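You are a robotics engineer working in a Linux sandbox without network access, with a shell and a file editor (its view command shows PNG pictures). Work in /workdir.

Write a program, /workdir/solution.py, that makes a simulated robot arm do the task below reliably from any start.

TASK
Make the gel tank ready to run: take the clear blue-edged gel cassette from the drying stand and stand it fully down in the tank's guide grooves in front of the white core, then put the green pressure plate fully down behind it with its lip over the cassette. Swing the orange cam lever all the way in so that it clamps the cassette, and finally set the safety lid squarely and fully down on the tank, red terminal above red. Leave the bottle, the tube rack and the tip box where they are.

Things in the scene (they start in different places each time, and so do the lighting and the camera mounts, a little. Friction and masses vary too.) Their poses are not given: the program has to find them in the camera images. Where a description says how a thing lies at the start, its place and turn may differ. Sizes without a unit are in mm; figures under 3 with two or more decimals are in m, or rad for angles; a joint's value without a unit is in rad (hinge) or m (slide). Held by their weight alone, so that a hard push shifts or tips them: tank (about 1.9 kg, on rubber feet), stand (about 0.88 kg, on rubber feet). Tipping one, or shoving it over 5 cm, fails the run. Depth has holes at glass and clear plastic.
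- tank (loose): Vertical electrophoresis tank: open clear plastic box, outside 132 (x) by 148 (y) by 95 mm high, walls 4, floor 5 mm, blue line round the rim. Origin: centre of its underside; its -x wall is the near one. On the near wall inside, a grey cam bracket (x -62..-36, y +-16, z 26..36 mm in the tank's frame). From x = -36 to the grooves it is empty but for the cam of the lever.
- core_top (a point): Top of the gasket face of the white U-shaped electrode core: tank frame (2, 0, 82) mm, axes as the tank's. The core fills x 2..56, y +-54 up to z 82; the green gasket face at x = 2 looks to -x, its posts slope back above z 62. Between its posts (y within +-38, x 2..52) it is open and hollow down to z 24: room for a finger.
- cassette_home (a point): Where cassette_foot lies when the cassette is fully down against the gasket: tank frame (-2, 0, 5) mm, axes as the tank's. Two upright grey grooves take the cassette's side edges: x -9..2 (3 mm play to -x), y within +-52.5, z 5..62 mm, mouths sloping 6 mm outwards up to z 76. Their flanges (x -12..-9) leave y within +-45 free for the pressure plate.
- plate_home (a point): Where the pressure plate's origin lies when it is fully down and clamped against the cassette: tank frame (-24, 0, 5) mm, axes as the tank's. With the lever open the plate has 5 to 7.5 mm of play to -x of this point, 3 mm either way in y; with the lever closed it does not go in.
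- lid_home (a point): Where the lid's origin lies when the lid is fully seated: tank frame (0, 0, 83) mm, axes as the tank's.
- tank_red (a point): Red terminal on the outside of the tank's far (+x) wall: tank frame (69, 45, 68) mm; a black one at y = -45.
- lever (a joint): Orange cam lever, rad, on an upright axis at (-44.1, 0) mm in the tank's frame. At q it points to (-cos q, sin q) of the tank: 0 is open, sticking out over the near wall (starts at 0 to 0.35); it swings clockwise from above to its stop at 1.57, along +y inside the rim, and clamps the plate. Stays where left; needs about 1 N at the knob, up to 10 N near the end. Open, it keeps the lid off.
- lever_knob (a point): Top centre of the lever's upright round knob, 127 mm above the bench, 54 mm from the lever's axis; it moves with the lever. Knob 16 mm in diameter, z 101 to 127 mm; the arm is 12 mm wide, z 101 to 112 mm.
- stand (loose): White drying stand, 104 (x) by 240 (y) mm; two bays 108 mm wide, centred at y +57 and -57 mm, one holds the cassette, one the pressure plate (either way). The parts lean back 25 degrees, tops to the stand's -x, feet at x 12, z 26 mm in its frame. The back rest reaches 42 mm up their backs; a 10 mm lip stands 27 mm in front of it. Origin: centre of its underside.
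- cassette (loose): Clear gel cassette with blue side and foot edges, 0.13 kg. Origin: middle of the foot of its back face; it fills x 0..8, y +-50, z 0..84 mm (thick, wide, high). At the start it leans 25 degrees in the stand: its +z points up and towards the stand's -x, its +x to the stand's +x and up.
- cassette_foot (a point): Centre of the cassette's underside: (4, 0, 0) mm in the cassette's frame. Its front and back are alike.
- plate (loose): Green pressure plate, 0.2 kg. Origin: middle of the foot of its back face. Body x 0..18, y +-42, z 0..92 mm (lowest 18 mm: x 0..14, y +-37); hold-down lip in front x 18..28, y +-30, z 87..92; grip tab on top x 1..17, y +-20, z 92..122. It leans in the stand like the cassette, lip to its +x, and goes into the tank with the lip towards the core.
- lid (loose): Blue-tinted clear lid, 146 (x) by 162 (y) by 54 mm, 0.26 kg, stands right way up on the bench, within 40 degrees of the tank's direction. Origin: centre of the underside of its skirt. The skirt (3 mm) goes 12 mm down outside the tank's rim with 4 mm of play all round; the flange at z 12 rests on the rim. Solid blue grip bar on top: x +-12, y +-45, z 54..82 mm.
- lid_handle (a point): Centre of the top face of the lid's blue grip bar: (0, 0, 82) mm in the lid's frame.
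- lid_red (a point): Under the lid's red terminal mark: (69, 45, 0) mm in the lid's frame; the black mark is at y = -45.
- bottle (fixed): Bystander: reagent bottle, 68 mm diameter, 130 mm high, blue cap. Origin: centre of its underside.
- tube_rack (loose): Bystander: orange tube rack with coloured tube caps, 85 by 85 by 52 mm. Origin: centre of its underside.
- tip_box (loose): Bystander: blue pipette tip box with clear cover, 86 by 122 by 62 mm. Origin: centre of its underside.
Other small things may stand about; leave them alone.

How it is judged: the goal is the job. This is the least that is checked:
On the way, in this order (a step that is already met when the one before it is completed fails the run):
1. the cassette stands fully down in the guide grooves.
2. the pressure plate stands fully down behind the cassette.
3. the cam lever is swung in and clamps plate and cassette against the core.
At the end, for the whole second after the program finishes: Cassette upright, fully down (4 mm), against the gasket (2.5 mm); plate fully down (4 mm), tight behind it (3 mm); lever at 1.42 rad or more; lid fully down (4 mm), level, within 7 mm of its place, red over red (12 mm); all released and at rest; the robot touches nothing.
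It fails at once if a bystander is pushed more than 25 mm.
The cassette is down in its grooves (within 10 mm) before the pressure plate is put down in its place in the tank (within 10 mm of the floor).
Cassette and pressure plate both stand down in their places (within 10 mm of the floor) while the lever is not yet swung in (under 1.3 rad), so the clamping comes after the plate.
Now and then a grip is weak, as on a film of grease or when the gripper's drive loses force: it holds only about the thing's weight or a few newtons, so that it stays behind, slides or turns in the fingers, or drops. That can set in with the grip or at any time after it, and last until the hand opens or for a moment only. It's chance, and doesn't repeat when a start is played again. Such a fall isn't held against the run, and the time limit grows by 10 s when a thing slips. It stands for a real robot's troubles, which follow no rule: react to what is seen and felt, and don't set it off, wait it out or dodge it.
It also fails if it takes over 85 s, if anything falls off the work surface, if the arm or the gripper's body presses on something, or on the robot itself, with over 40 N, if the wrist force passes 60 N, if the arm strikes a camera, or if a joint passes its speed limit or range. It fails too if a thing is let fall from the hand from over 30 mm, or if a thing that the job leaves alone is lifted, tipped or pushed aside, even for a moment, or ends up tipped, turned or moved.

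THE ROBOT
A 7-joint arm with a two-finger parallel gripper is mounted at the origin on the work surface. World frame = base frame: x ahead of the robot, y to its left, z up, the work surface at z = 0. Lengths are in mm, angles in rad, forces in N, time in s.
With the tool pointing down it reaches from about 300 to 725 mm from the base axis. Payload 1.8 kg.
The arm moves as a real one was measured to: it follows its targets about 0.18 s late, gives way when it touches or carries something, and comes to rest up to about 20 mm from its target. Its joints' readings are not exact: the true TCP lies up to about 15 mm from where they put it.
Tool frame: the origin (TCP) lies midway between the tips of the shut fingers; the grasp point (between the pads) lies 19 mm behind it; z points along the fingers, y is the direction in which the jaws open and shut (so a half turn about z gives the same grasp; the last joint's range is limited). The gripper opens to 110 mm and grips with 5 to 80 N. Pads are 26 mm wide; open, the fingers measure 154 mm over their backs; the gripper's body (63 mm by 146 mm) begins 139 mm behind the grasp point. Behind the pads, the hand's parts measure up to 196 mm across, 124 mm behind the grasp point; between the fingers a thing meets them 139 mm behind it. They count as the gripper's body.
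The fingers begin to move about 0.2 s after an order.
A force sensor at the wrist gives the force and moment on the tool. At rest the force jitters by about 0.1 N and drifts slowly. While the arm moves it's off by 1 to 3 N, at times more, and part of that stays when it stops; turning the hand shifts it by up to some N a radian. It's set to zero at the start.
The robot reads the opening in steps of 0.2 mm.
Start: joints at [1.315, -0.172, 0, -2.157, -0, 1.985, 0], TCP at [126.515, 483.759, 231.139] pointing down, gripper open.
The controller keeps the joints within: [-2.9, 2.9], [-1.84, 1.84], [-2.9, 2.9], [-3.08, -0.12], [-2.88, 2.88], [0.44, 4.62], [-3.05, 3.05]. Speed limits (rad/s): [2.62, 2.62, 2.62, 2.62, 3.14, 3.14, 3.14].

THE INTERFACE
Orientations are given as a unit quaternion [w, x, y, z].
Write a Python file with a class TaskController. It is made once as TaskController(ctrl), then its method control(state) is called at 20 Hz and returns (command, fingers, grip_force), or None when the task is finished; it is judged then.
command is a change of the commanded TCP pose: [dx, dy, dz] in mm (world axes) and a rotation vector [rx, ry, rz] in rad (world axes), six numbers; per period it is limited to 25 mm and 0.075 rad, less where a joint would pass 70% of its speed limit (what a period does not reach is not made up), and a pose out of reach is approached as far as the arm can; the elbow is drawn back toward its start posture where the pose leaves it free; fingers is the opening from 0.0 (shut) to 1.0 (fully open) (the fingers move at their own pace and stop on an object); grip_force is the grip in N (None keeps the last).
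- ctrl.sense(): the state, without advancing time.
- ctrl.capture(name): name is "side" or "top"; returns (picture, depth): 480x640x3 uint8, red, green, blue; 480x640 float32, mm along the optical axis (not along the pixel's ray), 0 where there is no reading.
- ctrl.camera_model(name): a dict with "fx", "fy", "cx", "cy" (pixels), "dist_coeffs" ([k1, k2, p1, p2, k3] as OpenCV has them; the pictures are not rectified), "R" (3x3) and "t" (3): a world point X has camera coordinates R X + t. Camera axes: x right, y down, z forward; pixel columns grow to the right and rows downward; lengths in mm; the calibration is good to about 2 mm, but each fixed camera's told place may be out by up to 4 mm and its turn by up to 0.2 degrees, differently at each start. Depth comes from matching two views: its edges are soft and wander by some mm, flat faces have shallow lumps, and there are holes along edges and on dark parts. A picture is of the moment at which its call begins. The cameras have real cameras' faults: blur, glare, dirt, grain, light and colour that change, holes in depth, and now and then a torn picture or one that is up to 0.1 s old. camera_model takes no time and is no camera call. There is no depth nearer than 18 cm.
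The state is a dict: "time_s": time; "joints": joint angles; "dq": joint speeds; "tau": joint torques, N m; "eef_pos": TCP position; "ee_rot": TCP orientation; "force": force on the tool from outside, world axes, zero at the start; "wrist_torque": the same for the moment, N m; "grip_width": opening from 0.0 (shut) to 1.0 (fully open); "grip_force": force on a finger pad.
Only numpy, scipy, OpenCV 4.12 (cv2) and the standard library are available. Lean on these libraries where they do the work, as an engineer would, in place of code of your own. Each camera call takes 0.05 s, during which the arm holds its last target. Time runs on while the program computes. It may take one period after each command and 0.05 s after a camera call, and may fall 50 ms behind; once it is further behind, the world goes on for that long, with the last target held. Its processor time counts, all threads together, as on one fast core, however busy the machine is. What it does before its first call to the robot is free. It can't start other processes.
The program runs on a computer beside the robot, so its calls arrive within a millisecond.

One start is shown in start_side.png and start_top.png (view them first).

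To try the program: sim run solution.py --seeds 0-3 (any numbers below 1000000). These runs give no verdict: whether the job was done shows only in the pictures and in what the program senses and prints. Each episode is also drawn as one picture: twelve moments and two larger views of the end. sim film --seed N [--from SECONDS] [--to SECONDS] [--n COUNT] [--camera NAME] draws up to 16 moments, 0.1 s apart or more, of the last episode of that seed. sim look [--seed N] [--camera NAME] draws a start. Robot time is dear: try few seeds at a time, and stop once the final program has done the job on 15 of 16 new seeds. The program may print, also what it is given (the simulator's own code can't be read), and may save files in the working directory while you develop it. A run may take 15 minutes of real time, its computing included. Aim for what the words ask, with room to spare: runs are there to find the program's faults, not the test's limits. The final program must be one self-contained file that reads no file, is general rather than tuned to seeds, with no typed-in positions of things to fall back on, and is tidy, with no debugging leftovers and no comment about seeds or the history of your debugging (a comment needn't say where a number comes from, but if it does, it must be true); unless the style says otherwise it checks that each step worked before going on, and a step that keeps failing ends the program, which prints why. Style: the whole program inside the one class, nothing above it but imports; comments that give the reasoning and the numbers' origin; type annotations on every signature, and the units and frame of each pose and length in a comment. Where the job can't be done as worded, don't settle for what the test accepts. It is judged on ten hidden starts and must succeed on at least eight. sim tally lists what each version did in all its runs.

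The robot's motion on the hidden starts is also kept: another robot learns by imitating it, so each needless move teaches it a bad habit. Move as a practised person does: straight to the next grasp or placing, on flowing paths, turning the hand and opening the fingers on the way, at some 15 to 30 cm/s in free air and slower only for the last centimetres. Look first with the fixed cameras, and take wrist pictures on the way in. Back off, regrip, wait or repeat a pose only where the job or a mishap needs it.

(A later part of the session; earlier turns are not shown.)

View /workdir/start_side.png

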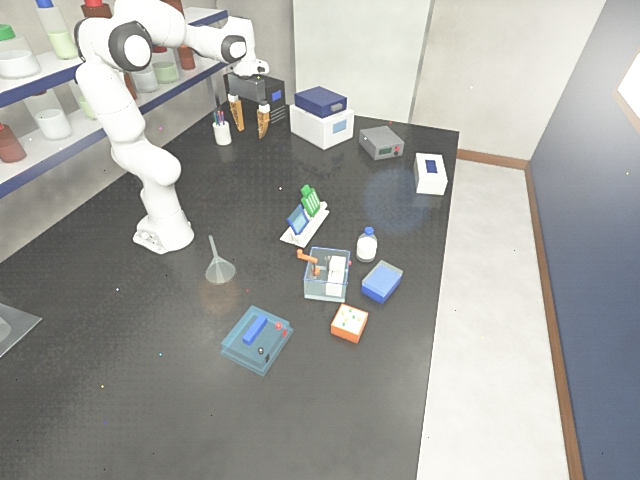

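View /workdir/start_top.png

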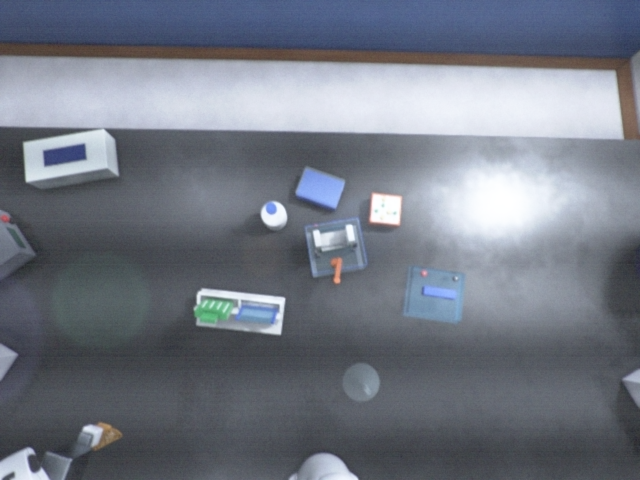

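```bash
cd /workdir && sed -n 272,490p solution.py
```

```bash
cd /workdir && sed -n 490,700p solution.py
```

```bash
cd /workdir && python3 an.py 292120 log 14 30 3; python3 an.py 292120 tr
```

```text
    def photograph(self, camera: str, count: int = 1) -> View:
        """Averages some pictures into channels that depend little on the light."""
        self.state = self.ctrl.sense()
        shots = [self.ctrl.capture(camera) for _ in range(count)]
        colour = sum(picture.astype(np.float32) for picture, _ in shots)
        # The middle of both pictures is mostly grey bench, which gives white balance and exposure.
        grey = np.median(colour[180:400:4, 180:420:4].reshape(-1, 3), axis=0) + 1
        red, green, blue = (cv2.GaussianBlur(plane / level, (3, 3), 0.5)
                            for plane, level in zip(cv2.split(colour), grey.tolist()))
        brightness = (red + green + blue) / 3 + 0.5  # the 0.5 keeps the grain of dark parts down
        orange = (red - blue) / brightness
        # Clear plastic leaves a sharp hole in the depth in any light.
        holes = sum(cv2.morphologyEx((depth == 0).astype(np.float32), cv2.MORPH_CLOSE, np.ones((3, 3)))
                    for _, depth in shots)
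        clear = cv2.GaussianBlur(holes / count, (3, 3), 0.5)
        channels = {"orange": orange, "blue": -orange, "green": (green - (red + blue) / 2) / brightness,
                    "clear": clear, "solid": 1 - clear, "depth": np.max([depth for _, depth in shots], axis=0)}
        self.views[camera] = self.View(camera, channels, self.robot_solids())
        return self.views[camera]

    def outline(self, view: View, channel: str, solids: list[np.ndarray], hiding: list[np.ndarray],
                reach: float) -> Outline:
        """Cuts the silhouette of convex solids into 5 px pieces and seeks an edge within reach px of each."""
        hulls, pieces = [], []
        for index, corners in enumerate(solids + hiding):
            pixels = self.project(view.camera, corners)[0]
            ring = cv2.convexHull(pixels, returnPoints=False)[:, 0]
            hulls.append(pixels[ring])
            for a, b in zip(ring, np.roll(ring, -1)) if index < len(solids) else ():
                along = pixels[b] - pixels[a]
                count = round(float(np.hypot(*along)) / 5)
                pieces += [(*(corners[a] + (k + 0.5) / count * (corners[b] - corners[a])), *(along / count), index)
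                           for k in range(count)]
        table = np.array(pieces)
        points, span = table[:, :3], table[:, 3:5]
        normal = span[:, ::-1] * (1, -1) / np.hypot(*span.T)[:, None]
        pixels, slopes = self.project(view.camera, points)
        free = np.array([all(cv2.pointPolygonTest(hull, probe, True) < -0.5 for k, hull in enumerate(hulls) if k != own)
                         for probe, own in zip((pixels + 1.5 * normal).tolist(), table[:, 5])])
        # Profiles across the pieces, in half pixels; the edge is the steepest outward drop, near ones preferred.
        across = np.arange(-reach - 2, reach + 2.1, 0.5)
        grid = (pixels[:, None, None] + normal[:, None, None] * across[:, None]
                + span[:, None, None] * np.linspace(-0.3, 0.3, 4)[:, None, None])
        profile = cv2.remap(view.channels[channel], grid.reshape(-1, len(across), 2).astype(np.float32), None,
                            cv2.INTER_LINEAR, borderMode=cv2.BORDER_REPLICATE).reshape(len(points), 4, -1).mean(axis=1)
        drop = cv2.filter2D(profile, -1, np.float32([[1, 1, 1, 0, -1, -1, -1]]) / 3)[:, 3:-3]
        across = across[3:-3]
        peak = np.argmax((drop * np.exp(-0.35 * (across / reach) ** 2))[:, 1:-1], axis=1) + 1
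        before, top, after = (drop[np.arange(len(points)), peak + k] for k in (-1, 0, 1))
        vertex = 0.5 * (before - after) / np.minimum(before - 2 * top + after, -1e-6)
        offset = across[peak] + 0.5 * np.clip(vertex, -1, 1)
        outward = np.einsum("ni,nij->nj", normal, slopes)
        rows = np.c_[outward, np.cross(points, outward)]
        return self.Outline(rows[free], offset[free], normal[free], top[free] > self.CONTRAST[channel])

    @staticmethod
    def solve(rows: np.ndarray, outlines: list[Outline], prior: np.ndarray, so_far: np.ndarray,
              reach: float) -> tuple[np.ndarray, np.ndarray, np.ndarray]:
        """One robust Gauss-Newton step under a zero-mean prior (a covariance), with 0.4 px of edge noise.

        Returns the estimate, its covariance, and which pieces then lie within 1 px of their edge.
        """
        found = np.hstack([outline.found for outline in outlines])
        target = np.hstack([outline.offset for outline in outlines]) + rows @ so_far
        residual = np.zeros(len(target))
        for _ in range(5):
            weighted = rows.T * (found / 0.4 ** 2 / (1 + (residual / max(reach / 4, 0.6)) ** 2))
            covariance = prior @ np.linalg.inv(np.eye(len(prior)) + weighted @ rows @ prior)
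            estimate = covariance @ weighted @ target
            residual = target - rows @ estimate
        return estimate, covariance, found & (np.abs(residual) < 1.0)

    # ---------------------------------------------------------------- finding the things

    def match_box(self, name: str) -> np.ndarray:
        """Rough pose of the tank or the lid, from the pattern of its depth holes in a plan of the bench."""
        cell = 4.0
        x, y = np.meshgrid(np.arange(200, 850, cell), np.arange(-650, 650, cell), indexing="ij")  # the arm's reach
        plan = self.sample(self.views["top"], "clear", np.dstack([x, y, np.full_like(x, 80)]))  # z of core and bar
        plan[::2] += 0.1  # faint stripes keep the normalised score defined on the bare bench
        u, v = np.mgrid[-30:31, -30:31] * cell
        matches = []
        for yaw in np.radians(np.arange(-72, 73, 6)):  # both have their -x side to the robot
            a, b = u * np.cos(yaw) + v * np.sin(yaw), np.abs(v * np.cos(yaw) - u * np.sin(yaw))
            if name == "tank":  # clear but for the core and the lever
                pattern = (np.abs(a) < 66) & (b < 74) & ~((np.abs(a - 29) < 27) & (b < 54)) & ~((a < -34) & (b < 12))
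            else:  # clear but for the bar
                pattern = (np.abs(a) < 70) & (b < 78) & ~((np.abs(a) < 12) & (b < 45))
            scores = cv2.matchTemplate(plan, pattern.astype(np.float32), cv2.TM_CCOEFF_NORMED)
            _, score, _, (column, row) = cv2.minMaxLoc(scores)
            matches.append((score, x[row + 30, 0], y[0, column + 30], yaw))
        score, *place, yaw = max(matches)
        if score < 0.55:
            raise self.Failure(f"the {name} is not in the top picture")
        return self.pose((*place, 0), (0, 0, yaw))

    def green_patches(self) -> list[np.ndarray]:
        """World points of each sizeable green patch in the top view."""
        channels = self.views["top"].channels
        matrix, distortion, camera = self.cameras["top"]
        mask = (cv2.blur(channels["green"], (3, 3)) > 0.06) & (channels["depth"] > 0)
        _, labels, stats, _ = cv2.connectedComponentsWithStats(mask.astype(np.uint8))
        patches = []
        for label in np.flatnonzero(stats[1:, cv2.CC_STAT_AREA] > 40) + 1:
            rows, columns = np.nonzero(labels == label)
            rays = cv2.undistortPoints(np.c_[columns, rows].astype(float)[:, None], matrix, distortion)[:, 0]
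            patches.append(self.apply(camera, np.c_[rays, np.ones(len(rays))] * channels["depth"][rows, columns, None]))
        return patches

    def match_stand(self) -> list[np.ndarray]:
        """Rough poses of stand, cassette and plate: a tall green patch with a clear pane one bay away."""
        pane = np.array([[(4, y, z) for y in np.linspace(-52, 52, 9) for z in np.linspace(20, 84, 5)]])  # cassette frame
        matches = []
        for points in self.green_patches():
            head = points[(points[:, 2] > 95) & (points[:, 2] < 165), :2]  # its middle lies at x -16 of the stand
            if len(head) < 40 or np.hypot(*head.mean(axis=0)) > 850:
                continue
            # The bays are 114 mm apart, and the parts have room to sit off their middles.
            for yaw, side, gap in itertools.product(np.radians(np.arange(-72, 73, 3)), (-1, 1), (106, 114, 122)):
                stand = self.pose((*head.mean(axis=0), 0), (0, 0, yaw)) @ self.pose((16, side * (gap - 57), 0))
                cassette, plate = (stand @ self.pose((12, side * y, 26), (0, -self.LEAN, 0)) for y in (57, 57 - gap))
                score = np.mean([self.sample(view, "clear", self.apply(cassette, pane)) for view in self.views.values()])
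                matches.append((score, stand, cassette, plate))
        score, *poses = max(matches, key=lambda match: match[0], default=(0.0,))
        if score < 0.35:
            raise self.Failure("no stand with plate and cassette is in the pictures")
        return poses

    def fit_scene(self) -> dict[str, float]:
        """Refines all poses together with those of the cameras, so that both cameras agree; returns the supports."""
        things = self.things
        parts = [("lid", "clear")] + [(name, self.CHANNEL[name]) for name in ("tank", "lid", "bar", "cassette", "plate")]
        # Unknowns and their spreads: 0-11 the two cameras (as the task gives their errors); 12-20 x, y, yaw of
        # tank, lid and stand; 21 the plate along its bay; 22-25 how cassette and plate sit against the back rest;
        # then for each outline the px by which blur swells it.
        spread = np.r_[([2.5] * 3 + [0.002] * 3) * 2, [30, 30, 0.3] * 3, 15, [1.0, 0.01] * 2, [0.4] * 2 * len(parts)]
        total = np.zeros(len(spread))
        for reach in (7, 5, 3, 2, 2):
            motion = {name: np.zeros((6, len(spread))) for name in things}  # twist per unit of each unknown
            for k, name in enumerate(("tank", "lid", "stand")):
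                motion[name][:, 12 + 3 * k:15 + 3 * k] = self.twists(things[name])[:, [0, 1, 5]]
            for k, name in enumerate(("cassette", "plate")):
                motion[name] += motion["stand"]
                motion[name][:, 22 + 2 * k:24 + 2 * k] = self.twists(things[name])[:, [0, 5]]
            motion["plate"][:, 21] = self.twists(things["plate"])[:, 1]
            hiding = {"cassette": self.solids("plate", things["plate"]),
                      "plate": [self.box(things["plate"], -1, 18, 46, -2, 22)]}  # the foot is down in the stand
            blocks, outlines, owners = [], [], []
            for (c, view), (name, channel) in itertools.product(enumerate(self.views.values()), parts):
                owner = "lid" if name == "bar" else name
                outline = self.outline(view, channel, self.solids(name, things[owner]), hiding.get(name, []), reach)
                block = outline.rows @ motion[owner]
                block[:, 6 * c:6 * c + 6] = -outline.rows @ self.twists(self.cameras[view.camera].pose)
                block[:, 26 + len(blocks)] = 1
                blocks.append(block)
                outlines.append(outline)
                owners += [owner] * len(block)
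            total[26:] = 0
            estimate, _, agree = self.solve(np.vstack(blocks), outlines, np.diag(spread ** 2), total, reach)
            step, total = estimate - total, estimate
            for c, name in enumerate(self.views):
                camera = self.cameras[name]
                self.cameras[name] = camera._replace(pose=camera.pose @ self.pose(*np.split(step[6 * c:6 * c + 6], 2)))
            for name in things:
                things[name] = self.twisted(things[name], motion[name] @ step)
        return {name: agree[np.array(owners) == name].mean() for name in set(owners)}

    def locate(self, name: str, guess: np.ndarray, spread: Sequence[float], views: Sequence[View],
               hiding: Sequence[np.ndarray] = (), reaches: Sequence[float] = (5, 3, 2)) -> tuple[np.ndarray, float]:
        """Pose and support of a resting thing near a guess; the spread is in the thing's own axes."""
        prior = np.diag(np.r_[spread, 0.4] ** 2)
        pose, total = guess, np.zeros(7)
        for reach in reaches:
            outlines = [self.outline(view, self.CHANNEL[name], self.solids(name, pose), view.robot + list(hiding), reach)
                        for view in views]
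            rows = np.vstack([outline.rows for outline in outlines]) @ self.twists(pose)
            total[6] = 0
            estimate, _, agree = self.solve(np.c_[rows, np.ones(len(rows))], outlines, prior, total, reach)
            pose, total = pose @ self.pose(*np.split((estimate - total)[:6], 2)), estimate
        return pose, agree.sum() / max(len(agree), 8)

    def read_lever(self) -> float:
        """The angle at which the top of the lever's arm and knob covers the most orange."""
        angles = np.arange(-0.2, 1.85, 0.01)
        marks = [(-r, y, 112) for r in range(20, 48, 5) for y in (-5, 0, 5)]  # lever frame
        marks += itertools.product((-59, -49), (-5, 5), (118, 127))
        points = np.array([self.apply(self.lever_pose(angle), marks) for angle in angles])
        score = sum(self.sample(view, "orange", points).mean(axis=1) for view in self.views.values())
        weight = np.maximum(score - 0.7 * score.max() - 0.3 * np.median(score), 1e-9)
        return float(weight @ angles / weight.sum())

    def survey(self) -> None:
        """Finds everything from the start pose, where the arm hides nothing."""
        for name in self.BOTH:
            model = self.ctrl.camera_model(name)
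            matrix = np.array([[model["fx"], 0, model["cx"]], [0, model["fy"], model["cy"]], [0, 0, 1]])
            pose = np.linalg.inv(np.vstack([np.c_[model["R"], model["t"]], [0, 0, 0, 1]]))
            self.cameras[name] = self.Camera(matrix, np.asarray(model["dist_coeffs"], float), pose)
        for attempts_left in (2, 1, 0):  # a picture may be torn
            for name in self.BOTH:
                self.photograph(name, 3)
            try:
                self.things = dict(zip(("stand", "cassette", "plate"), self.match_stand()))
                self.things.update(tank=self.match_box("tank"), lid=self.match_box("lid"))
                for name, support in self.fit_scene().items():
                    if support < 0.5:
                        raise self.Failure(f"the {name}'s model does not fit the pictures")
                break
            except self.Failure:
                if not attempts_left:
                    raise
        self.lever = float(np.clip(self.read_lever(), 0, self.LEVER_STOP))
        self.update(self.track(self.views["side"], "fingers", self.covariance, (6, 3, 2)))

    # ---------------------------------------------------------------- tracking hand and load

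    def track(self, view: View, name: str, covariance: np.ndarray, reaches: Sequence[float],
              slide: float = 0.0) -> Fit:
        """Fits the filter's state to the fingers or the held thing, starting from a slide (mm) along the fingers."""
```

```text
        """Fits the filter's state to the fingers or the held thing, starting from a slide (mm) along the fingers."""
        frames = self.links()
        arm = self.arm_twists(frames)
        # Four more unknowns belong to this picture alone: its age (s), its shift in u and v and the swell (px).
        motion = np.c_[arm, self.twists(frames[7]) * (name != "fingers"), -arm[:, :7] @ self.state["dq"]]
        prior = block_diag(covariance, np.diag([0.015, 0.4, 0.4, 0.6]) ** 2)
        load = frames[7] @ self.in_hand
        if name == "fingers":
            hiding = view.robot[:-2] + self.solids("lever", self.lever_pose(self.lever))
            hiding += self.solids("bar" if self.held == "lid" else self.held, load) if self.held else []
        else:
            hiding = view.robot + (self.solids("bar", load) if name == "lid" else [])
        estimate = np.zeros(20)
        estimate[12] = slide
        for reach in reaches:
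            estimate[17:] = 0
            tool = self.twisted(frames[7], motion @ estimate[:17])
            solids = self.fingers(tool) if name == "fingers" else self.solids(name, tool @ self.in_hand)
            outline = self.outline(view, self.CHANNEL[name], solids, hiding, reach)
            if len(outline.rows) < 5:
                return self.Fit(np.zeros(16), covariance, np.nan, 0.0)
            rows = np.c_[outline.rows @ motion, outline.normal, np.ones(len(outline.rows))]
            estimate, posterior, agree = self.solve(rows, [outline], prior, estimate, reach)
        surprise = estimate @ np.linalg.solve(prior + 1e-12 * np.eye(20), estimate)
        return self.Fit(estimate[:16], posterior[:16, :16], agree.mean(), surprise)

    def update(self, fit: Fit, least_support: float = 0.65) -> bool:
        """Takes a fit into the filter unless it is poor or more than four sigma off."""
        if not (fit.support >= least_support and fit.surprise < 16):
            return False
        self.errors = self.errors + fit.change[:10]
        self.in_hand = self.pose(fit.change[10:13], fit.change[13:]) @ self.in_hand
        self.covariance = (fit.covariance + fit.covariance.T) / 2
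        return True

    def look(self, camera: str) -> None:
        """Takes one picture and corrects hand and load by it."""
        view = self.photograph(camera)
        fingers = self.track(view, "fingers", self.covariance, (4, 2.5, 2))
        # Fingers that are in sight and do not fit mean an old or torn picture.
        if not (self.update(fingers) or np.isnan(fingers.support)) or not self.held:
            return
        fit = self.track(view, self.held, self.covariance, (3, 2))
        if camera == "side" and fingers.support > 0 and (self.slipped or fit.support < 0.6):
            # Between the pads a thing can slide (tool z, a little x) and swing (about tool y).
            loose = self.covariance + np.diag(np.r_[[0] * 10, 1, 0, 8, 0, 0.1, 0] ** 2)
            wide = max((self.track(view, self.held, loose, (5, 3, 2), slide) for slide in (-8, 0, 8, 16)),
                       key=lambda candidate: np.nan_to_num(candidate.support))
            if (self.slipped or wide.support > fit.support + 0.25) and self.update(wide):
                self.slipped = False
                return
        self.update(fit)

    def mind_grip(self) -> None:
        """Feels for a failing grip: the pad force drops, or the pads sink in as less of the thing is between them."""
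        name, force = self.held, self.state["grip_force"]
        if force < 1 and self.width() < self.PARTS[name].width - 4:
            raise self.Mishap(name, f"the {name} has slipped out of the fingers")
        weak = force < 0.5 * self.GRIP_FORCE
        if weak and np.linalg.norm(self.difference(self.hand() @ self.in_hand, self.things[name])[:3]) < 15:
            raise self.Mishap(name, f"the grip on the {name} is weak")
        if weak or abs(self.width() - self.gripped_width) > 0.9:
            if self.grip_force < self.TIGHT_GRIP:
                print(f"The {name} is slipping; gripping harder.")
                self.in_hand = self.pose((0, 0, 6)) @ self.in_hand  # until it is seen, reckon that it hangs lower
                self.covariance[12, 12] += 6.0 ** 2
            self.grip_force, self.gripped_width, self.slipped = self.TIGHT_GRIP, self.width(), True

    def take_hold(self, name: str) -> None:
        """Starts in_hand: the pads square the thing up, and its other three freedoms stay as it rested."""
        frames = self.links()
        free = np.array([1, 0, 1, 0, 1, 0])
        gap = self.difference(np.linalg.inv(frames[7]) @ self.things[name] @ self.grasp_pose(name), np.eye(4)) * free
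        self.in_hand = self.pose(gap[:3], gap[3:]) @ np.linalg.inv(self.grasp_pose(name))
        # In those freedoms any error of the hand is the opposite error of in_hand.
        opposite = -free[:, None] * np.linalg.solve(self.twists(frames[7]), self.arm_twists(frames))
        link = np.vstack([np.eye(10), opposite])
        self.covariance = link @ self.covariance[:10, :10] @ link.T
        self.covariance[10:, 10:] += np.diag([1.2, 0.3, 1.2, 0.005, 0.015, 0.008]) ** 2
        self.held, self.gripped_width, self.slipped = name, self.width(), False

    def learn_height(self, height: float) -> None:
        """Tells the filter that the held thing's origin is at this world z, to 0.7 mm.

        Over the tank only the side camera sees the hand, and it cannot tell lower from nearer.
        """
        frames = self.links()
        point = (frames[7] @ self.in_hand)[:3, 3]
        row = np.r_[0, 0, 1, np.cross(point, (0, 0, 1))] @ np.c_[self.arm_twists(frames), self.twists(frames[7])]
        variance = row @ self.covariance @ row + 0.7 ** 2
        gain = self.covariance @ row / variance
        miss = height - point[2]
        self.update(self.Fit(gain * miss, self.covariance - np.outer(gain, gain) * variance, 1.0, miss ** 2 / variance))

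    # ---------------------------------------------------------------- moving

    def step(self, target: np.ndarray, trim_gain: float = 3.5) -> Steps:
        """One period of the servo that makes the true TCP follow the target, LAG late.

        The arm is soft and its joints stick, so the order is the target plus a lead for each joint's
        delay and friction, for the load's sag (1.9 mm/N), and PID terms on the remaining error.
        """
        now, reported, frames = self.state["time_s"], self.reported(), self.links()
        if np.linalg.norm(self.state["force"]) > 35:
            raise self.Failure("the hand has run into something")
        self.correction += 0.3 * (self.difference(frames[7], reported) - self.correction)
        wanted = self.moved(target, -self.correction)
        elapsed = min(now - self.history[-1][0], 0.15)
        self.history = self.history[-10:] + [(now, wanted, self.trim)]
        times = [entry[0] for entry in self.history]
        gaps = np.array([self.difference(entry[1], reported) for entry in self.history])
        ages = np.array([0, 0.1, self.LAG - 0.05, self.LAG, self.LAG + 0.05])
        latest, recent, after, error, before = np.transpose([np.interp(now - ages, times, gap) for gap in gaps.T])
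        jacobian = self.arm_twists(frames)[:, :7]
        jacobian[:3] += np.cross(jacobian[3:].T, frames[7][:3, 3]).T
        inverse = np.linalg.pinv(jacobian)
        rates = inverse @ (latest - recent) / 0.1
        friction = self.JOINT_PLAY * np.tanh((rates + 7 * inverse @ error) / 0.09)
        lead = jacobian @ (friction + (self.JOINT_LAG - self.LAG) * rates)
        lead[2] += 1.9 * self.PARTS[self.held].weight if self.held else 0
        error_rate = (after - before) / 0.1 - jacobian @ self.state["dq"]
        limit = np.repeat([30, 0.08], 3)
        self.trim = np.clip(self.trim + trim_gain * elapsed * error, -limit, limit)
        order = self.difference(self.moved(wanted, lead + 0.65 * error + 0.075 * error_rate + self.trim), self.commanded)
        order /= max(1.0, np.linalg.norm(order[:3]) / 24.5, np.linalg.norm(order[3:]) / 0.074)  # the interface's limits
        self.commanded = self.moved(self.commanded, order)
        # What joint offsets do not explain grows with the way travelled: 1 mm per metre's root.
        self.covariance[7:10, 7:10] += np.eye(3) * 0.001 * np.linalg.norm(target[:3, 3] - self.target[:3, 3])
        self.target = target
        yield order, self.opening / self.FULL_OPENING, self.grip_force

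    def halt(self) -> None:
        """Stays where the hand is, and forgets what the integrator has built up against a contact."""
        self.target = self.hand()
        self.trim = self.history[0][2] if self.history else self.trim
        self.correction = self.difference(self.target, self.reported())
        self.history = [(self.state["time_s"] - self.PERIOD, self.reported(), self.trim)]

    def wait(self, seconds: float, until: Callable[[], bool] = lambda: False, trim_gain: float = 0.0) -> Steps:
        """Holds the target for at most so long; returns whether the condition came true."""
        end = self.state["time_s"] + seconds
        while self.state["time_s"] < end - 1e-6 and not until():
            yield from self.step(self.target, trim_gain)
        return until()

    def follow(self, legs: Sequence[Leg], until: Callable[[], bool] = lambda: False,
               pace: Callable[[], float] = lambda: 1.0, minding: bool = True) -> Steps:
        """Moves through the legs without stopping; returns whether until() ended it on a feeling leg.

        The path is the polygon through the goals, averaged over BLEND seconds. pace() scales its clock.
        A carried thing gives way to side forces on feeling legs, so that slopes can guide it.
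        """
        carried = self.in_hand if self.held else np.eye(4)
        start = self.target @ carried
        knots = np.array([np.zeros(6)] + [self.difference(leg.goal, start) for leg in legs])
        times = np.cumsum([0] + [max(np.linalg.norm(way[:3]) / leg.speed, np.linalg.norm(way[3:]) / self.TURN_RATE, 1e-3)
                                 for leg, way in zip(legs, np.diff(knots, axis=0))])
        ages, weights = np.linspace(0, self.BLEND, 25), np.hanning(25) / 12
        clock, rate, give = 0.0, 1.0, np.zeros(6)
        cameras, looked, last = 0, -1.0, self.state["time_s"] - self.PERIOD
        while clock < times[-1] + self.BLEND:
            leg = legs[int(np.clip(np.searchsorted(times, clock - self.BLEND / 2) - 1, 0, len(legs) - 1))]
            if self.held and minding:
                self.mind_grip()
            if leg.feel and until():
                return True
            self.opening = self.opening if leg.opening is None else leg.opening
            # Each picture costs a period's order, and at speed an old one would mislead.
            if leg.looks and self.state["time_s"] > looked + 0.12 and self.speed() < 150:
                self.look(leg.looks[cameras % len(leg.looks)])
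                self.state = self.ctrl.sense()
                cameras, looked = cameras + 1, self.state["time_s"]
            if not leg.feel:
                self.tare += 0.15 * self.force()
            elif self.held:
                push = self.force()[:2]
                give[:2] += 0.1 * (push - np.clip(push, -2, 2))  # 2 mm/s per N beyond the sensor's own 2 N
            if self.held:  # make up for corrections of in_hand gently
                slip = 0.4 * self.difference(self.in_hand, carried)
                carried = self.moved(carried, slip / max(1.0, np.linalg.norm(slip[3:]) / 0.03))
            rate += 0.5 * (pace() - rate)
            clock, last = clock + rate * min(self.state["time_s"] - last, 0.15), self.state["time_s"]
            along = np.array([weights @ np.interp(clock - ages, times, knot) for knot in knots.T])
            yield from self.step(self.moved(start, along + give) @ np.linalg.inv(carried))
        return False

    def rise(self, height: float) -> Leg:
        """The leg that takes the empty hand straight up to a world z."""
        return self.Leg(self.moved(self.target, (0, 0, max(0.0, height - self.target[2, 3]))), self.BRISK)

    def cross(self, goal: np.ndarray, opening: float) -> list[Leg]:
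        """Legs that take the empty hand up and over the bench to a goal.

        The way bends round the base and the hand leans late: a chord would fold the arm and swing its elbow out.
        """
        up = self.rise(175)  # 30 mm above the tallest thing, the plate in the stand
        ends = [(np.hypot(*pose[:2, 3]), np.arctan2(pose[1, 3], pose[0, 3]), pose[2, 3]) for pose in (up.goal, goal)]
        turn = self.difference(goal, up.goal)[3:]
        legs = [up]
        for share in np.linspace(0, 1, 9)[1:]:
            radius, bearing, z = np.average(ends, axis=0, weights=(1 - share, share))
            shift = (radius * np.cos(bearing), radius * np.sin(bearing), z) - up.goal[:3, 3]
            legs.append(self.Leg(self.moved(up.goal, np.r_[shift, turn * share ** np.array([2.5, 2.5, 1])]), self.FAST, opening))
        return legs

    # ---------------------------------------------------------------- the stages

    def grasp_pose(self, name: str) -> np.ndarray:
        """The TCP in the thing's frame, pointing down it."""
        part = self.PARTS[name]
        return self.pose(part.grasp, (0, 0, part.yaw)) @ self.pose(turn=(np.pi, 0, 0))
```

```text
14.04 - [  42.4 -314.1  187.5] err [ 1.5 -0.1  0.5] [ 0.3  0.1 -0.1] trim [0.9 6.6 4.9] F [-0.8 -1.1  0. ] w 48.0 g 0.0 cpu 0
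14.19 - [  34.3 -355.   189.2] err [0.3 0.5 0.6] [ 0.3  0.  -0.1] trim [0.5 6.4 4.6] F [ 0.3 -0.1  1.5] w 48.0 g 0.0 cpu 1
14.34 - [  23.6 -396.   190.4] err [-0.6  0.4  0.2] [ 0.4 -0.  -0.1] trim [0.6 6.2 4.4] F [ 0.1 -0.2 -0.4] w 48.0 g 0.0 cpu 2
14.49 - [  10.4 -435.8  191.5] err [-1.3  0.7 -0.4] [ 0.4 -0.  -0.1] trim [1.2 5.8 4.5] F [-0.7 -0.7 -0.4] w 48.0 g 0.0 cpu 1
14.64 - [  -5.1 -474.3  192.5] err [-1.6  1.4 -1.1] [ 0.4  0.  -0.1] trim [1.9 5.1 5. ] F [-0.4  0.  -0.6] w 48.0 g 0.0 cpu 0
14.79 - [ -21.4 -508.2  191.2] err [-2.5  2.6 -2.4] [ 0.3  0.4 -0.1] trim [2.8 3.9 6. ] F [-1.  -0.   0.4] w 48.0 g 0.0 cpu 3
14.99 - [ -30.4 -533.3  185.3] err [-4.   1.9  2.2] [-0.   0.1 -0. ] trim [5.2 1.7 5.8] F [-1.4 -0.9  0.4] w 48.0 g 0.0 cpu 2
15.19 - [ -22.1 -531.   169.2] err [0.3 3.3 2.5] [-0.1 -0.1  0.1] trim [6.1 0.  3.4] F [ 0.9  1.2 -0.2] w 48.0 g 0.0 cpu 2
15.39 - [ -15.8 -528.9  150.7] err [ 1.5  4.7 -2.2] [-0.1  0.2  0.2] trim [ 4.3 -3.2  4.2] F [ 1.1  0.9 -0.1] w 48.0 g 0.0 cpu 1
15.54 - [ -15.2 -530.9  142.2] err [-2.4  2.1 -1.2] [-0.   0.2  0. ] trim [ 4.7 -4.8  5.1] F [-0.8  0.1 -0.2] w 48.0 g 0.0 cpu 1
15.69 - [ -10.2 -530.5  134.4] err [-2.   1.   0.7] [-0.1  0.  -0. ] trim [ 5.9 -5.6  5. ] F [ 0.1  0.1 -0.6] w 48.0 g 0.0 cpu 2
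15.84 - [  -4.5 -527.9  125.8] err [-0.4  2.4  0.9] [0.  0.1 0. ] trim [ 6.2 -6.7  4.5] F [ 0.7  1.  -0.2] w 48.0 g 0.0 cpu 0
15.99 - [  -2.8 -528.1  119.9] err [-1.   1.6  0.1] [0.  0.2 0.2] trim [ 6.4 -7.8  4.3] F [-0.1  0.6 -0.4] w 48.0 g 0.0 cpu 4
16.14 - [  -2.3 -529.5  119.1] err [-1.2  0.2  0.4] [0.  0.1 0. ] trim [ 7.  -8.1  4.2] F [-0.2  0.4 -0.1] w 48.0 g 0.0 cpu 2
16.29 - [  -1.3 -529.3  119.7] err [-0.2  0.3  1. ] [ 0.1 -0.   0. ] trim [ 7.2 -8.2  4.1] F [ 0.1  0.5 -0.5] w 22.1 g 0.0 cpu 0
16.44 pla [  31.7 -521.5   26.4] err [-0.1  0.3  1. ] [ 0.2 -0.1 -0. ] trim [ 7.2 -8.4  3.6] F [-0.1  0.3 -0.5] w 13.7 g 39.9 cpu 0
16.59 pla [  31.9 -521.4   26.5] err [-0.   0.4  1. ] [ 0.3 -0.2 -0. ] trim [ 7.2 -8.6  3.1] F [-0.3  0.1 -0.4] w 13.7 g 39.9 cpu 2
16.74 pla [  31.5 -521.7   26.4] err [0.  0.2 0.4] [ 0.1 -0.1  0.2] trim [ 7.2 -8.7  2.7] F [ 0.5  0.  -1.1] w 13.7 g 39.9 cpu 0
16.94 pla [  32.4 -525.2   29.6] err [ 2.8 -1.6 -3.2] [-0.4 -0.1  0.5] trim [ 6.1 -8.   4.2] F [ 0.2  0.1 -1.3] w 13.7 g 39.9 cpu 21
17.14 pla [  28.3 -526.8   49.5] err [ 3.5 -2.4 -1.4] [-0.4 -0.1  0.5] trim [ 3.8 -5.9  5.9] F [ 0.2 -0.1 -0.4] w 13.7 g 39.9 cpu 16
17.29 pla [  26.4 -526.8   73.9] err [ 3.1 -2.1  4.6] [-0.3 -0.5  0.4] trim [ 2.4 -4.6  4.4] F [ 0.5 -0.4  0.6] w 13.7 g 39.9 cpu 1
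17.44 pla [  24.5 -525.8   96.1] err [ 1.8 -0.9  5.9] [-0.3 -0.4  0.2] trim [ 1.4 -3.6  1.4] F [-0.2 -0.1 -0.6] w 13.7 g 39.9 cpu 2
17.59 pla [  24.7 -524.6  117.9] err [2.3 0.1 4.4] [-0.2 -0.4  0.1] trim [ 0.3 -3.4 -1.3] F [ 0.2 -0.6  0.5] w 13.7 g 39.9 cpu 0
17.74 pla [  19.4 -518.9  132.8] err [-1.5  1.5 -1.8] [-0.   0.2 -0.1] trim [ 0.2 -4.  -1.5] F [-0.8  0.  -0.7] w 13.7 g 39.9 cpu 0
17.89 pla [  19.3 -505.3  145.7] err [ 0.4 -4.6 -1. ] [-0.3  0.  -0.4] trim [ 0.8 -3.  -0.5] F [ 0.2 -0.8  0.3] w 13.7 g 39.9 cpu 1
18.04 pla [  17.3 -467.4  149.7] err [ 2.7 -4.1  0.7] [ 0.  -0.1 -0.2] trim [ 0.  -0.  -0.8] F [ 1.  -0.6  0.8] w 13.7 g 39.9 cpu 0
18.19 pla [  12.2 -416.4  147.4] err [ 3.1  4.6 -1. ] [0.3 0.2 0.2] trim [-1.7 -0.8 -0.6] F [ 1.   1.7 -0.9] w 13.7 g 39.9 cpu 2
18.34 pla [   6.5 -374.7  146.4] err [ 1.4  4.8 -1.5] [0.2 0.1 0.2] trim [-3.2 -3.4  0.1] F [-0.8  0.8  0.1] w 13.7 g 39.9 cpu 0
18.49 pla [  -2.  -334.8  144.8] err [-2.6  2.5 -2.5] [0.5 0.5 0.2] trim [-2.8 -5.2  1.2] F [-0.2  0.2  0.2] w 13.7 g 39.9 cpu 0
18.64 pla [  -3.8 -293.9  144.7] err [-1.   2.  -2.1] [0.3 0.3 0.1] trim [-2.  -6.3  2.4] F [ 1.2  0.2 -0.2] w 13.7 g 39.9 cpu 0
18.79 pla [  -9.  -252.1  143.2] err [-2.5  2.3 -3.1] [0.2 0.2 0.1] trim [-1.3 -7.7  3.8] F [-0.2  0.6  0. ] w 13.7 g 39.9 cpu 0
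18.94 pla [ -14.3 -213.6  145.5] err [-4.4 -0.4 -0.2] [-0.1 -0.1 -0. ] trim [ 0.7 -8.3  4.7] F [-0.8 -0.4  1.1] w 13.7 g 39.9 cpu 2
19.09 pla [ -18.2 -172.9  149.2] err [-5.1 -1.3  3.9] [-0.3 -0.4 -0.1] trim [ 3.3 -8.   3.2] F [ 0.9 -0.1 -0.1] w 13.7 g 39.9 cpu 1
19.24 pla [ -20.9 -131.2  146.9] err [-3.7 -1.4  2.1] [-0.3 -0.3 -0.1] trim [ 5.7 -7.7  1.6] F [-0.3 -0.2  0.3] w 13.7 g 39.9 cpu 0
19.39 pla [-22.6 -89.3 143.4] err [-1.2 -1.8 -1. ] [-0.  -0.1 -0. ] trim [ 6.9 -7.   1.6] F [-0.2 -0.3 -0.8] w 13.7 g 39.9 cpu 1
19.54 pla [-24.7 -48.9 141.6] err [ 0.4 -2.5 -2. ] [ 0.1 -0.1  0. ] trim [ 7.1 -5.8  2.6] F [-0.3  0.9 -0.1] w 13.7 g 39.9 cpu 0
19.69 pla [-26.2 -15.8 138.5] err [ 1.1 -1.2 -2.4] [ 0.2 -0.3  0. ] trim [ 6.8 -4.7  3.8] F [0.2 1.1 0.3] w 13.7 g 39.9 cpu 1
19.89 pla [-28.1   2.4 129.7] err [ 0.4  1.7 -2.7] [ 0.3 -0.   0.1] trim [ 5.8 -5.6  5.6] F [0.3 1.  0.1] w 13.7 g 39.9 cpu 1
20.09 pla [-29.1  -2.6 121.2] err [-0.1 -3.8  0.6] [-0.   0.7 -0.1] trim [ 6.1 -4.2  6.2] F [-0.5 -0.9  0.6] w 13.7 g 39.9 cpu 0
20.24 pla [-26.   -0.4 112.2] err [ 1.9 -1.5  1.5] [ 0.2  0.4 -0.1] trim [ 5.6 -2.7  5.3] F [ 0.1 -0.   1. ] w 13.7 g 39.9 cpu 1
20.39 pla [-28.6   0.8  99. ] err [-0.7  0.7 -1.1] [-0.   0.5  0. ] trim [ 5.4 -2.8  5.5] F [-0.5  0.2 -0.6] w 13.7 g 39.9 cpu 2
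20.54 pla [-27.6   0.5  88.3] err [-0.1  0.6 -0.6] [ 0.1  0.3 -0.1] trim [ 5.7 -3.2  6. ] F [-0.8 -0.7 -0.3] w 13.7 g 39.9 cpu 1
20.69 pla [-26.9  -0.7  80.4] err [ 0.2 -0.5  1.2] [ 0.   0.1 -0.1] trim [ 5.5 -3.1  5.6] F [-0.2 -1.1  0.3] w 13.7 g 39.9 cpu 2
20.84 pla [-27.3  -0.3  71.1] err [-0.3 -0.  -0.3] [-0.   0.   0.1] trim [ 5.6 -2.9  5.5] F [ 0.2 -0.3  0.8] w 13.7 g 39.9 cpu 1
20.99 pla [-27.6  -0.1  60.6] err [-0.6  0.2 -0.1] [0.  0.1 0.1] trim [ 5.9 -3.1  5.6] F [-0.1 -0.6  0.1] w 13.7 g 39.9 cpu 1
21.14 pla [-23.9  -0.8  54.8] err [ 1.  -0.2 -0.5] [-0.  -0.2 -0. ] trim [ 5.5 -3.1  6. ] F [ 0.1 -0.3  0.3] w 13.7 g 40.0 cpu 1
21.29 pla [-24.5  -1.1  51.5] err [ 0.5 -0.3 -3.8] [-0.1 -0.1 -0. ] trim [ 5.3 -2.9  7.8] F [-0.5 -0.3 -1.4] w 13.7 g 40.0 cpu 0
21.44 pla [-21.1  -0.5  56.2] err [3.2 0.3 0.9] [-0.1 -0.5 -0. ] trim [ 4.  -2.8  8.2] F [-0.1 -0.3 -0. ] w 13.7 g 40.0 cpu 0
21.59 pla [-22.6  -2.   58.8] err [ 1.9 -0.9  1.6] [-0.3 -0.3 -0. ] trim [ 2.8 -2.4  7.3] F [-0.2 -0.4 -0.5] w 13.7 g 40.0 cpu 3
21.74 pla [-23.1  -1.3  60.5] err [ 1.7 -1.1 -0.7] [-0.3 -0.3 -0.1] trim [ 2.  -1.6  7.3] F [ 0.2 -0.4 -0.3] w 13.7 g 40.0 cpu 1
21.89 pla [-23.9   1.1  61.3] err [ 1.7 -0.5 -1.8] [-0.2 -0.3 -0.1] trim [ 1.1 -1.2  8.1] F [ 0.1 -0.2 -0.1] w 13.7 g 40.0 cpu 0
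22.04 pla [-25.1   1.6  60.4] err [ 1.1 -1.   1.8] [-0.3 -0.3  0. ] trim [ 0.4 -0.7  7.9] F [ 0.3 -0.4  1. ] w 13.7 g 40.0 cpu 3
22.19 pla [-27.3   1.3  55.6] err [ 1.1  0.  -0.4] [ 0.1 -0.2 -0. ] trim [ 2.9 -2.6  7.7] F [-1.2 -0.5  7.5] w 13.7 g 40.1 cpu 1
22.34 pla [-26.6   1.   56.5] err [ 1.6 -0.1  0.5] [ 0.  -0.3 -0.1] trim [ 2.1 -2.3  7.6] F [ 0.3  0.2 -2.7] w 13.7 g 40.0 cpu 0
22.49 pla [-27.4   1.   56.4] err [0.9 0.1 0.3] [-0.1 -0.2  0. ] trim [ 1.5 -2.3  7.4] F [ 0.3  0.1 -1.9] w 13.7 g 40.0 cpu 1
22.64 pla [-27.5  -0.1  58.1] err [ 0.9 -0.8  0. ] [-0.2 -0.1 -0.1] trim [ 1.1 -2.   7.4] F [ 0.4  0.2 -1.3] w 13.7 g 40.0 cpu 0
22.79 pla [-26.2  -1.5  61.8] err [ 1.5 -1.2 -0.2] [-0.3 -0.3 -0.2] trim [ 0.5 -1.3  7.4] F [ 0.1  0.3 -0.4] w 13.7 g 40.0 cpu 1
22.94 pla [-25.9  -1.8  63.3] err [ 1.2  0.1 -0.9] [-0.2 -0.2 -0.5] trim [-0.2 -1.   7.8] F [-0.2  0.2 -0.6] w 13.7 g 40.0 cpu 0
23.09 pla [-26.6  -4.5  62.1] err [ 0.3 -0.9  1.5] [-0.4 -0.  -0.3] trim [-0.6 -0.8  7.5] F [-0.   0.4  0.2] w 13.7 g 40.0 cpu 1
23.24 pla [-30.2  -6.3  56. ] err [0. 0. 0.] [0. 0. 0.] trim [ 1.1 -2.   7.4] F [-2.3 -1.  11.7] w 13.7 g 40.1 cpu 1
23.39 pla [-29.8  -5.8  56.7] err [0.2 0.5 0.7] [-0.  -0.1  0. ] trim [ 0.8 -2.3  7.1] F [-0.5  0.2 -2.2] w 13.7 g 40.0 cpu 2
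23.54 pla [-30.4  -7.   57.2] err [-0.3 -0.5  1.2] [-0.1 -0.  -0. ] trim [ 1.  -2.2  6.5] F [-0.1  0.4 -2.5] w 13.7 g 40.0 cpu 0
23.69 pla [-29.8  -7.2  58.1] err [ 0.3 -0.7  1. ] [-0.1 -0.1 -0.1] trim [ 1.  -1.9  6. ] F [ 0.5 -0.1 -2.4] w 13.7 g 40.0 cpu 2
23.84 pla [-28.8  -7.3  63.7] err [ 1.3 -0.7  1.1] [-0.2 -0.1 -0.1] trim [ 0.6 -1.4  5.5] F [ 0.   0.1 -1.5] w 13.7 g 40.0 cpu 0
23.99 pla [-28.3  -7.6  72.8] err [ 1.5 -1.   0.3] [-0.3 -0.2 -0.1] trim [-0.2 -0.8  5. ] F [ 0.4  0.2 -0.3] w 13.7 g 40.0 cpu 0
24.14 pla [-30.   -7.6  77.5] err [-0.  -1.  -0.7] [-0.2 -0.1 -0.2] trim [-0.4 -0.2  5.4] F [-0.  -0.3 -0.5] w 13.7 g 40.0 cpu 1
24.29 pla [-30.1  -7.1  80.9] err [ 0.  -0.5  0.1] [-0.2 -0.  -0.2] trim [-0.2  0.1  5.5] F [0.1 0.2 0.1] w 13.7 g 40.0 cpu 3
24.44 pla [-29.   -6.9  84.2] err [ 1.  -0.4 -0. ] [-0.2 -0.1 -0.3] trim [-0.7  0.3  5.4] F [-0.1 -0.2 -0.2] w 13.7 g 40.0 cpu 1
24.59 pla [-30.1  -6.9  89.9] err [ 0.2 -0.4  0.4] [-0.2  0.1 -0.3] trim [-0.8  0.6  5.4] F [-0.2  0.2 -0.8] w 13.7 g 40.0 cpu 1
24.74 pla [-29.1  -6.4  99.9] err [ 0.9 -0.1  2. ] [-0.1 -0.1 -0.3] trim [-1.1  0.7  4.6] F [0.1 0.1 0.2] w 13.7 g 40.0 cpu 0
24.89 pla [-29.9  -6.4 110.7] err [ 0.1 -0.2  2. ] [-0.1 -0.1 -0.2] trim [-1.3  0.8  3.5] F [-0.1 -0.1 -0.2] w 13.7 g 40.0 cpu 1
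25.04 pla [-29.5  -6.6 120.7] err [ 0.4 -0.4  1.1] [-0.1 -0.1 -0.2] trim [-1.4  1.   2.7] F [-0.4 -0.2 -0.1] w 13.7 g 40.0 cpu 1
25.19 pla [-29.3  -5.3 127.9] err [ 0.4  0.2 -0.8] [ 0.  -0.1 -0.1] trim [-1.6  1.   2.8] F [-0.   0.2  0.2] w 13.7 g 40.0 cpu 0
25.34 pla [-28.2  -3.9 131.1] err [ 0.6  0.  -2.1] [-0.  -0.1 -0.1] trim [-1.9  1.   3.7] F [0.4 0.4 0.2] w 13.7 g 40.0 cpu 2
25.54 pla [-28.7  -4.3 131.6] err [-1.  -0.4 -1.7] [-0.   0.1 -0.1] trim [-1.6  1.2  5.2] F [-0.2 -0.3  0. ] w 13.7 g 40.0 cpu 0
25.74 pla [-32.8  -0.2 128.2] err [-4.4  1.2  2.4] [0.1 0.7 0.1] trim [ 0.7 -0.3  4.3] F [-0.6  0.3  0.6] w 13.7 g 40.0 cpu 2
25.94 pla [-27.1  -3.5 113.7] err [-0.1 -2.4 -0.6] [-0.3  0.1 -0.1] trim [1.6 0.7 3.5] F [ 0.4 -0.6 -0.6] w 13.7 g 40.0 cpu 1
26.09 pla [-30.3  -0.7 101.6] err [-2.5 -0.3 -2.8] [-0.   0.6  0.1] trim [2.6 1.2 4.8] F [ 0.  -0.2 -0.6] w 13.7 g 40.0 cpu 0
26.24 pla [-27.4  -0.2  92.2] err [-0.3  0.1 -0.9] [-0.1  0.1 -0.1] trim [3.2 1.  5.7] F [ 0.2  0.1 -0.9] w 13.7 g 40.0 cpu 0
26.39 pla [-27.9  -1.5  83.9] err [-0.8 -1.1  0.2] [-0.1  0.2 -0.1] trim [3.5 1.4 5.6] F [-0.1  0.1  0.2] w 13.7 g 40.0 cpu 2
26.54 pla [-27.3  -1.   73.8] err [-0.4 -0.6 -0.6] [-0.1  0.  -0. ] trim [3.9 1.8 5.8] F [ 0.8 -0.5 -0.8] w 13.7 g 40.0 cpu 0
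26.69 pla [-27.5  -0.8  63. ] err [-0.6 -0.3 -0.4] [-0.1  0.1 -0. ] trim [4.2 1.9 6.1] F [-0.   0.2 -0. ] w 13.7 g 40.0 cpu 0
26.84 pla [-24.9  -0.4  55.2] err [ 1.5  0.1 -0.5] [ 0.1 -0.2 -0. ] trim [2.8 1.1 5.6] F [ 1.7  0.6 -0.9] w 13.7 g 40.0 cpu 1
26.99 pla [-25.8  -0.9  53.2] err [ 0.7 -0.3 -2.4] [ 0.  -0.1  0. ] trim [2.2 1.3 6.9] F [-0.3 -0.  -1.7] w 13.7 g 40.0 cpu 2
27.14 pla [-24.6   0.2  55.8] err [1.6 0.7 0. ] [ 0.1 -0.3  0.1] trim [1.5 1.2 7.3] F [ 0.1 -0.1 -0.5] w 13.7 g 40.0 cpu 1
27.29 pla [-26.   -0.5  58.5] err [0.5 0.1 0.7] [ 0.  -0.2  0.1] trim [1.  1.  6.9] F [ 0.1 -0.  -0.6] w 13.7 g 40.0 cpu 0
27.44 pla [-26.2  -0.7  60.6] err [ 0.9 -0.2 -1. ] [ 0.  -0.2  0. ] trim [0.7 1.2 7.1] F [ 0.1  0.1 -0.3] w 13.7 g 40.0 cpu 2
27.59 pla [-26.5  -0.2  60.8] err [ 1.8  0.1 -0.8] [-0.  -0.2  0.1] trim [-0.1  1.3  7.8] F [ 0.3  0.2 -0.2] w 13.7 g 40.0 cpu 2
27.74 pla [-31.   -1.   56.9] err [-1.3 -0.7  2.6] [-0.1  0.2  0. ] trim [-0.2  1.5  7. ] F [-0.6  0.2  0.8] w 13.7 g 40.0 cpu 0
27.89 pla [-28.9  -0.9  56.2] err [ 1.1 -0.  -0.1] [ 0.1 -0.2 -0.1] trim [1.  1.1 7.3] F [-0.8 -0.4  6.6] w 13.7 g 40.2 cpu 1
28.04 pla [-29.   -0.4  56.9] err [1.  0.4 0.6] [ 0.1 -0.2 -0. ] trim [0.4 1.1 7. ] F [ 0.2  0.4 -2.9] w 13.7 g 40.0 cpu 1
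28.19 pla [-29.8  -0.3  57.1] err [0.3 0.6 0.3] [ 0.  -0.1  0. ] trim [0.1 0.8 6.7] F [-0.3  0.1 -1.8] w 13.7 g 40.0 cpu 0
28.34 pla [-29.4  -0.7  59.6] err [ 0.6  0.2 -0. ] [ 0. -0. -0.] trim [-0.1  0.7  6.7] F [ 0.3 -0.1 -1. ] w 13.7 g 40.0 cpu 2
28.49 pla [-27.3  -0.3  63.4] err [ 1.2  0.3 -0.1] [ 0.  -0.2 -0.1] trim [-0.7  0.7  6.7] F [-0.   0.2 -0.1] w 13.7 g 40.0 cpu 2
28.64 pla [-26.3  -0.2  64.4] err [-0.1 -0.  -0.4] [ 0.  -0.2 -0.1] trim [-1.   0.6  6.9] F [ 0.1  0.2 -1. ] w 13.7 g 40.0 cpu 0
28.79 pla [-26.8  -0.9  62.9] err [-2.  -0.8  1.8] [-0.1 -0.  -0.1] trim [-0.3  0.8  6.4] F [0.2 0.2 0. ] w 13.7 g 40.0 cpu 0
28.94 pla [-27.4  -1.5  55.6] err [0. 0. 0.] [0. 0. 0.] trim [-0.1  0.7  6.7] F [ 0.9 -1.6 13.3] w 13.7 g 40.1 cpu 1
29.09 pla [-26.5  -1.8  51.7] err [ 0.8 -0.3 -3.8] [ 0.  -0.1 -0. ] trim [-1.   0.8  7.7] F [-0.3  0.4 -2.7] w 13.7 g 40.0 cpu 0
29.24 pla [-26.5  -1.3  54.9] err [ 0.9  0.2 -0.7] [ 0.  -0.1  0. ] trim [-1.2  0.9  9. ] F [-0.2  0.3 -1.1] w 13.7 g 40.0 cpu 2
29.39 pla [-27.9  -1.3  59.5] err [-0.4  0.2  2.8] [-0.   0.   0.1] trim [-1.3  0.8  7.9] F [-0.2 -0.  -0.3] w 13.7 g 40.0 cpu 0
29.54 pla [-27.5  -0.9  61. ] err [-0.3  0.1  0.8] [ 0.  -0.1  0.1] trim [-1.1  0.7  6.9] F [-0.1 -0.2 -0.8] w 13.7 g 40.0 cpu 1
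29.69 pla [-26.4   0.7  62.6] err [ 0.7 -0.2 -0.9] [ 0.  -0.1  0.2] trim [-1.3  0.8  7.2] F [ 0.1  0.  -0.3] w 13.7 g 40.0 cpu 2
29.84 pla [-26.8   2.8  63.8] err [ 0.2 -0.6 -0.8] [-0.  -0.   0.4] trim [-1.5  1.1  7.7] F [-0.1  0.2 -0.1] w 13.7 g 40.0 cpu 1
29.99 pla [-27.7   4.6  63.6] err [-0.5 -1.   0.8] [-0.1  0.1  0.6] trim [-1.3  1.5  7.6] F [-0.   0.3  0.2] w 13.7 g 40.0 cpu 1
0.15 side fingers 0.90 4.1 [ 2.1 -0.6  2.2 -0.8  1.3 -0.8  1.6] [-1.3 -0.4  0.2  0.   0.   0. ] [0. 0. 0.]
4.59 side fingers 0.97 1.4 [-0.3  2.   0.2  2.  -2.4  0.4 -1.6] [-0.2 -1.3  0.1  0.   0.   0. ] [0. 0. 0.]
4.79 top fingers 0.86 3.1 [ 0.7 -0.7 -1.1 -3.  -0.6 -1.4 -0.7] [-0.8  1.5 -1.1  0.   0.   0. ] [0. 0. 0.]
4.99 side fingers 0.96 1.3 [ 0.4  1.   0.1  0.5 -1.1  0.2 -1. ] [-0.1 -0.3 -0.2  0.   0.   0. ] [0. 0. 0.]
6.74 side fingers 1.00 0.8 [ 0.1 -0.   0.1  0.4 -0.2 -0.6 -0.1] [ 0.   0.1 -0.  -0.2  0.   0. ] [ 0.  -0.4  0. ]
6.74 side cassette 0.94 1.0 [ 0.  -0.6  0.1  0.1 -0.2  0.2 -0.7] [-0.2  0.  -0.3 -0.4 -0.   0.2] [-2.2 -2.5 -3.2]
6.94 top fingers nan 0.0 [0. 0. 0. 0. 0. 0. 0.] [0. 0. 0. 0. 0. 0.] [0. 0. 0.]
6.94 top cassette 1.00 0.2 [-0.1 -0.3  0.  -0.   0.2  0.1 -0.1] [-0.1  0.  -0.2 -0.  -0.  -0. ] [-1.3 -3.5  0.1]
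9.14 side fingers 1.00 0.8 [ 0.1 -0.4  0.1 -0.  -0.1 -0.1  0.2] [-0.4 -0.1  0.1 -0.  -0.   0.2] [ 0.1 -0.2  0.1]
9.14 side cassette 0.92 1.2 [ 0.1 -0.5 -0.2 -0.2 -0.7  0.9  0.1] [ 0.   0.1 -0.1  0.3  0.   0.2] [-1.3 -0.8  0. ]
9.34 side fingers 0.89 1.2 [ 0.1 -0.3  0.1 -0.1  0.  -0.1  0. ] [-0.3 -0.2  0.2 -0.   0.   0.2] [-0.1 -0.2 -0. ]
9.34 side cassette 0.83 1.0 [ 0.1 -0.3 -0.  -0.1 -0.2  0.8 -0.2] [-0.1  0.1 -0.1  0.2  0.   0. ] [-0.6  0.2 -1.1]
14.89 side fingers 0.93 1.4 [ 0.6  0.3  0.4  0.3 -1.2  0.6 -0.6] [ 0.2 -0.7 -0.6  0.1 -0.  -0.4] [0.1 0.  1.1]
15.09 top fingers 0.94 3.1 [-0.2  1.2  0.7  0.4 -0.3 -0.5  0.2] [-0.1  1.2 -0.6 -0.6  0.  -0.8] [-0.4 -0.4 -0. ]
15.29 side fingers 0.93 2.9 [ 0.4 -0.1 -0.1  0.1 -1.1  0.6 -0.3] [-0.2 -0.7 -0.6  0.2 -0.  -0.2] [0.1 0.4 0.8]
16.89 side fingers 1.00 0.4 [ 0.1 -0.3 -0.2 -0.2 -0.1  0.2 -0.2] [-0.1 -0.1  0.   0.2  0.   0.2] [0.  0.3 0. ]
16.89 side plate 0.78 3.3 [-0.3 -0.7  0.2  0.2  0.7 -0.2 -0.6] [ 0.1 -0.  -0.2 -0.1  0.1  1.3] [-4.  -1.  -1.8]
17.09 top fingers nan 0.0 [0. 0. 0. 0. 0. 0. 0.] [0. 0. 0. 0. 0. 0.] [0. 0. 0.]
17.09 top plate 0.96 1.2 [ 0.  -0.  -0.1 -0.1  0.1 -0.1  0.4] [ 0.3 -0.1  0.3  0.1  0.   0.4] [1.5 2.7 3.3]
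19.74 side fingers 0.90 0.2 [ 0.1  0.2  0.1  0.1  0.3  0.2 -0.2] [-0.2  0.1  0.3 -0.  -0.   0.1] [0.1 0.  0. ]
19.74 side plate 0.82 0.8 [0.3 0.2 0.2 0.3 0.3 0.8 0. ] [-0.4  0.2  0.   0.1 -0.  -0.3] [-1.1  0.7 -1.1]
19.94 side fingers 0.90 1.1 [ 0.1 -0.2  0.2 -0.  -0.   0.1  0.2] [-0.4 -0.2 -0.1  0.   0.   0.1] [-0.1 -0.  -0. ]
19.94 side plate 1.00 2.7 [0.1 0.1 0.1 0.3 0.1 0.7 0.3] [-0.1  0.2 -0.   0.3  0.  -0.3] [-0.6  0.6  1.4]
25.39 side fingers 0.90 0.5 [ 0.  -0.1  0.1 -0.  -0.1 -0.   0.2] [-0.2 -0.1 -0.1  0.   0.  -0. ] [-0.1  0.  -0. ]
25.39 side plate 0.81 0.5 [-0.1  0.3  0.   0.  -0.  -0.3 -0.2] [ 0.  -0.1  0.1 -0.  -0.   0. ] [ 0.2 -1.8 -1.4]
25.39 side plate 0.78 0.3 [ 0.  -0.   0.   0.  -0.1  0.1  0.1] [-0.   0.  -0.   0.1 -0.  -0.9] [ -0.3 -46.1   0.2]
25.39 side plate 0.83 0.1 [ 0.1 -0.1  0.  -0.  -0.1  0.1 -0. ] [-0.   0.  -0.   0.1 -0.  -0.2] [ -0.5 -27.1  -1. ]
25.39 side plate 0.78 0.2 [ 0.  -0.1  0.   0.  -0.1  0.1  0.1] [-0.   0.  -0.   0.1  0.  -1. ] [ -0.3 -36.2   0.3]
25.39 side plate 0.83 0.3 [ 0.  -0.1 -0.  -0.  -0.2  0.1  0.2] [ 0.   0.  -0.1  0.2  0.  -1.2] [ -0.4 -22.2   0.6]
25.59 side fingers 0.90 0.6 [ 0.1 -0.1  0.  -0.  -0.   0.1  0.1] [-0.2 -0.1 -0.   0.1  0.   0.2] [ 0.   0.3 -0. ]
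25.59 side plate 0.83 0.1 [ 0.  -0.1  0.  -0.  -0.1  0.1 -0. ] [ 0.   0.  -0.   0.1  0.  -0. ] [-0.3 -3.9 -0.7]
25.79 side fingers 0.80 0.9 [ 0.1 -0.1  0.  -0.  -0.   0.1  0. ] [-0.2 -0.   0.2  0.1  0.   0.4] [ 0.   0.2 -0. ]
25.79 side plate 0.75 0.9 [ 0.1 -0.3  0.  -0.  -0.4  0.2  0.3] [-0.   0.  -0.1  0.2  0.  -0.8] [-1.1 -3.5  0.6]
[11.   5.2  4.2 -0.  12.3 -4.2 -0.6] [-5.1 -0.6 -3.1]
```

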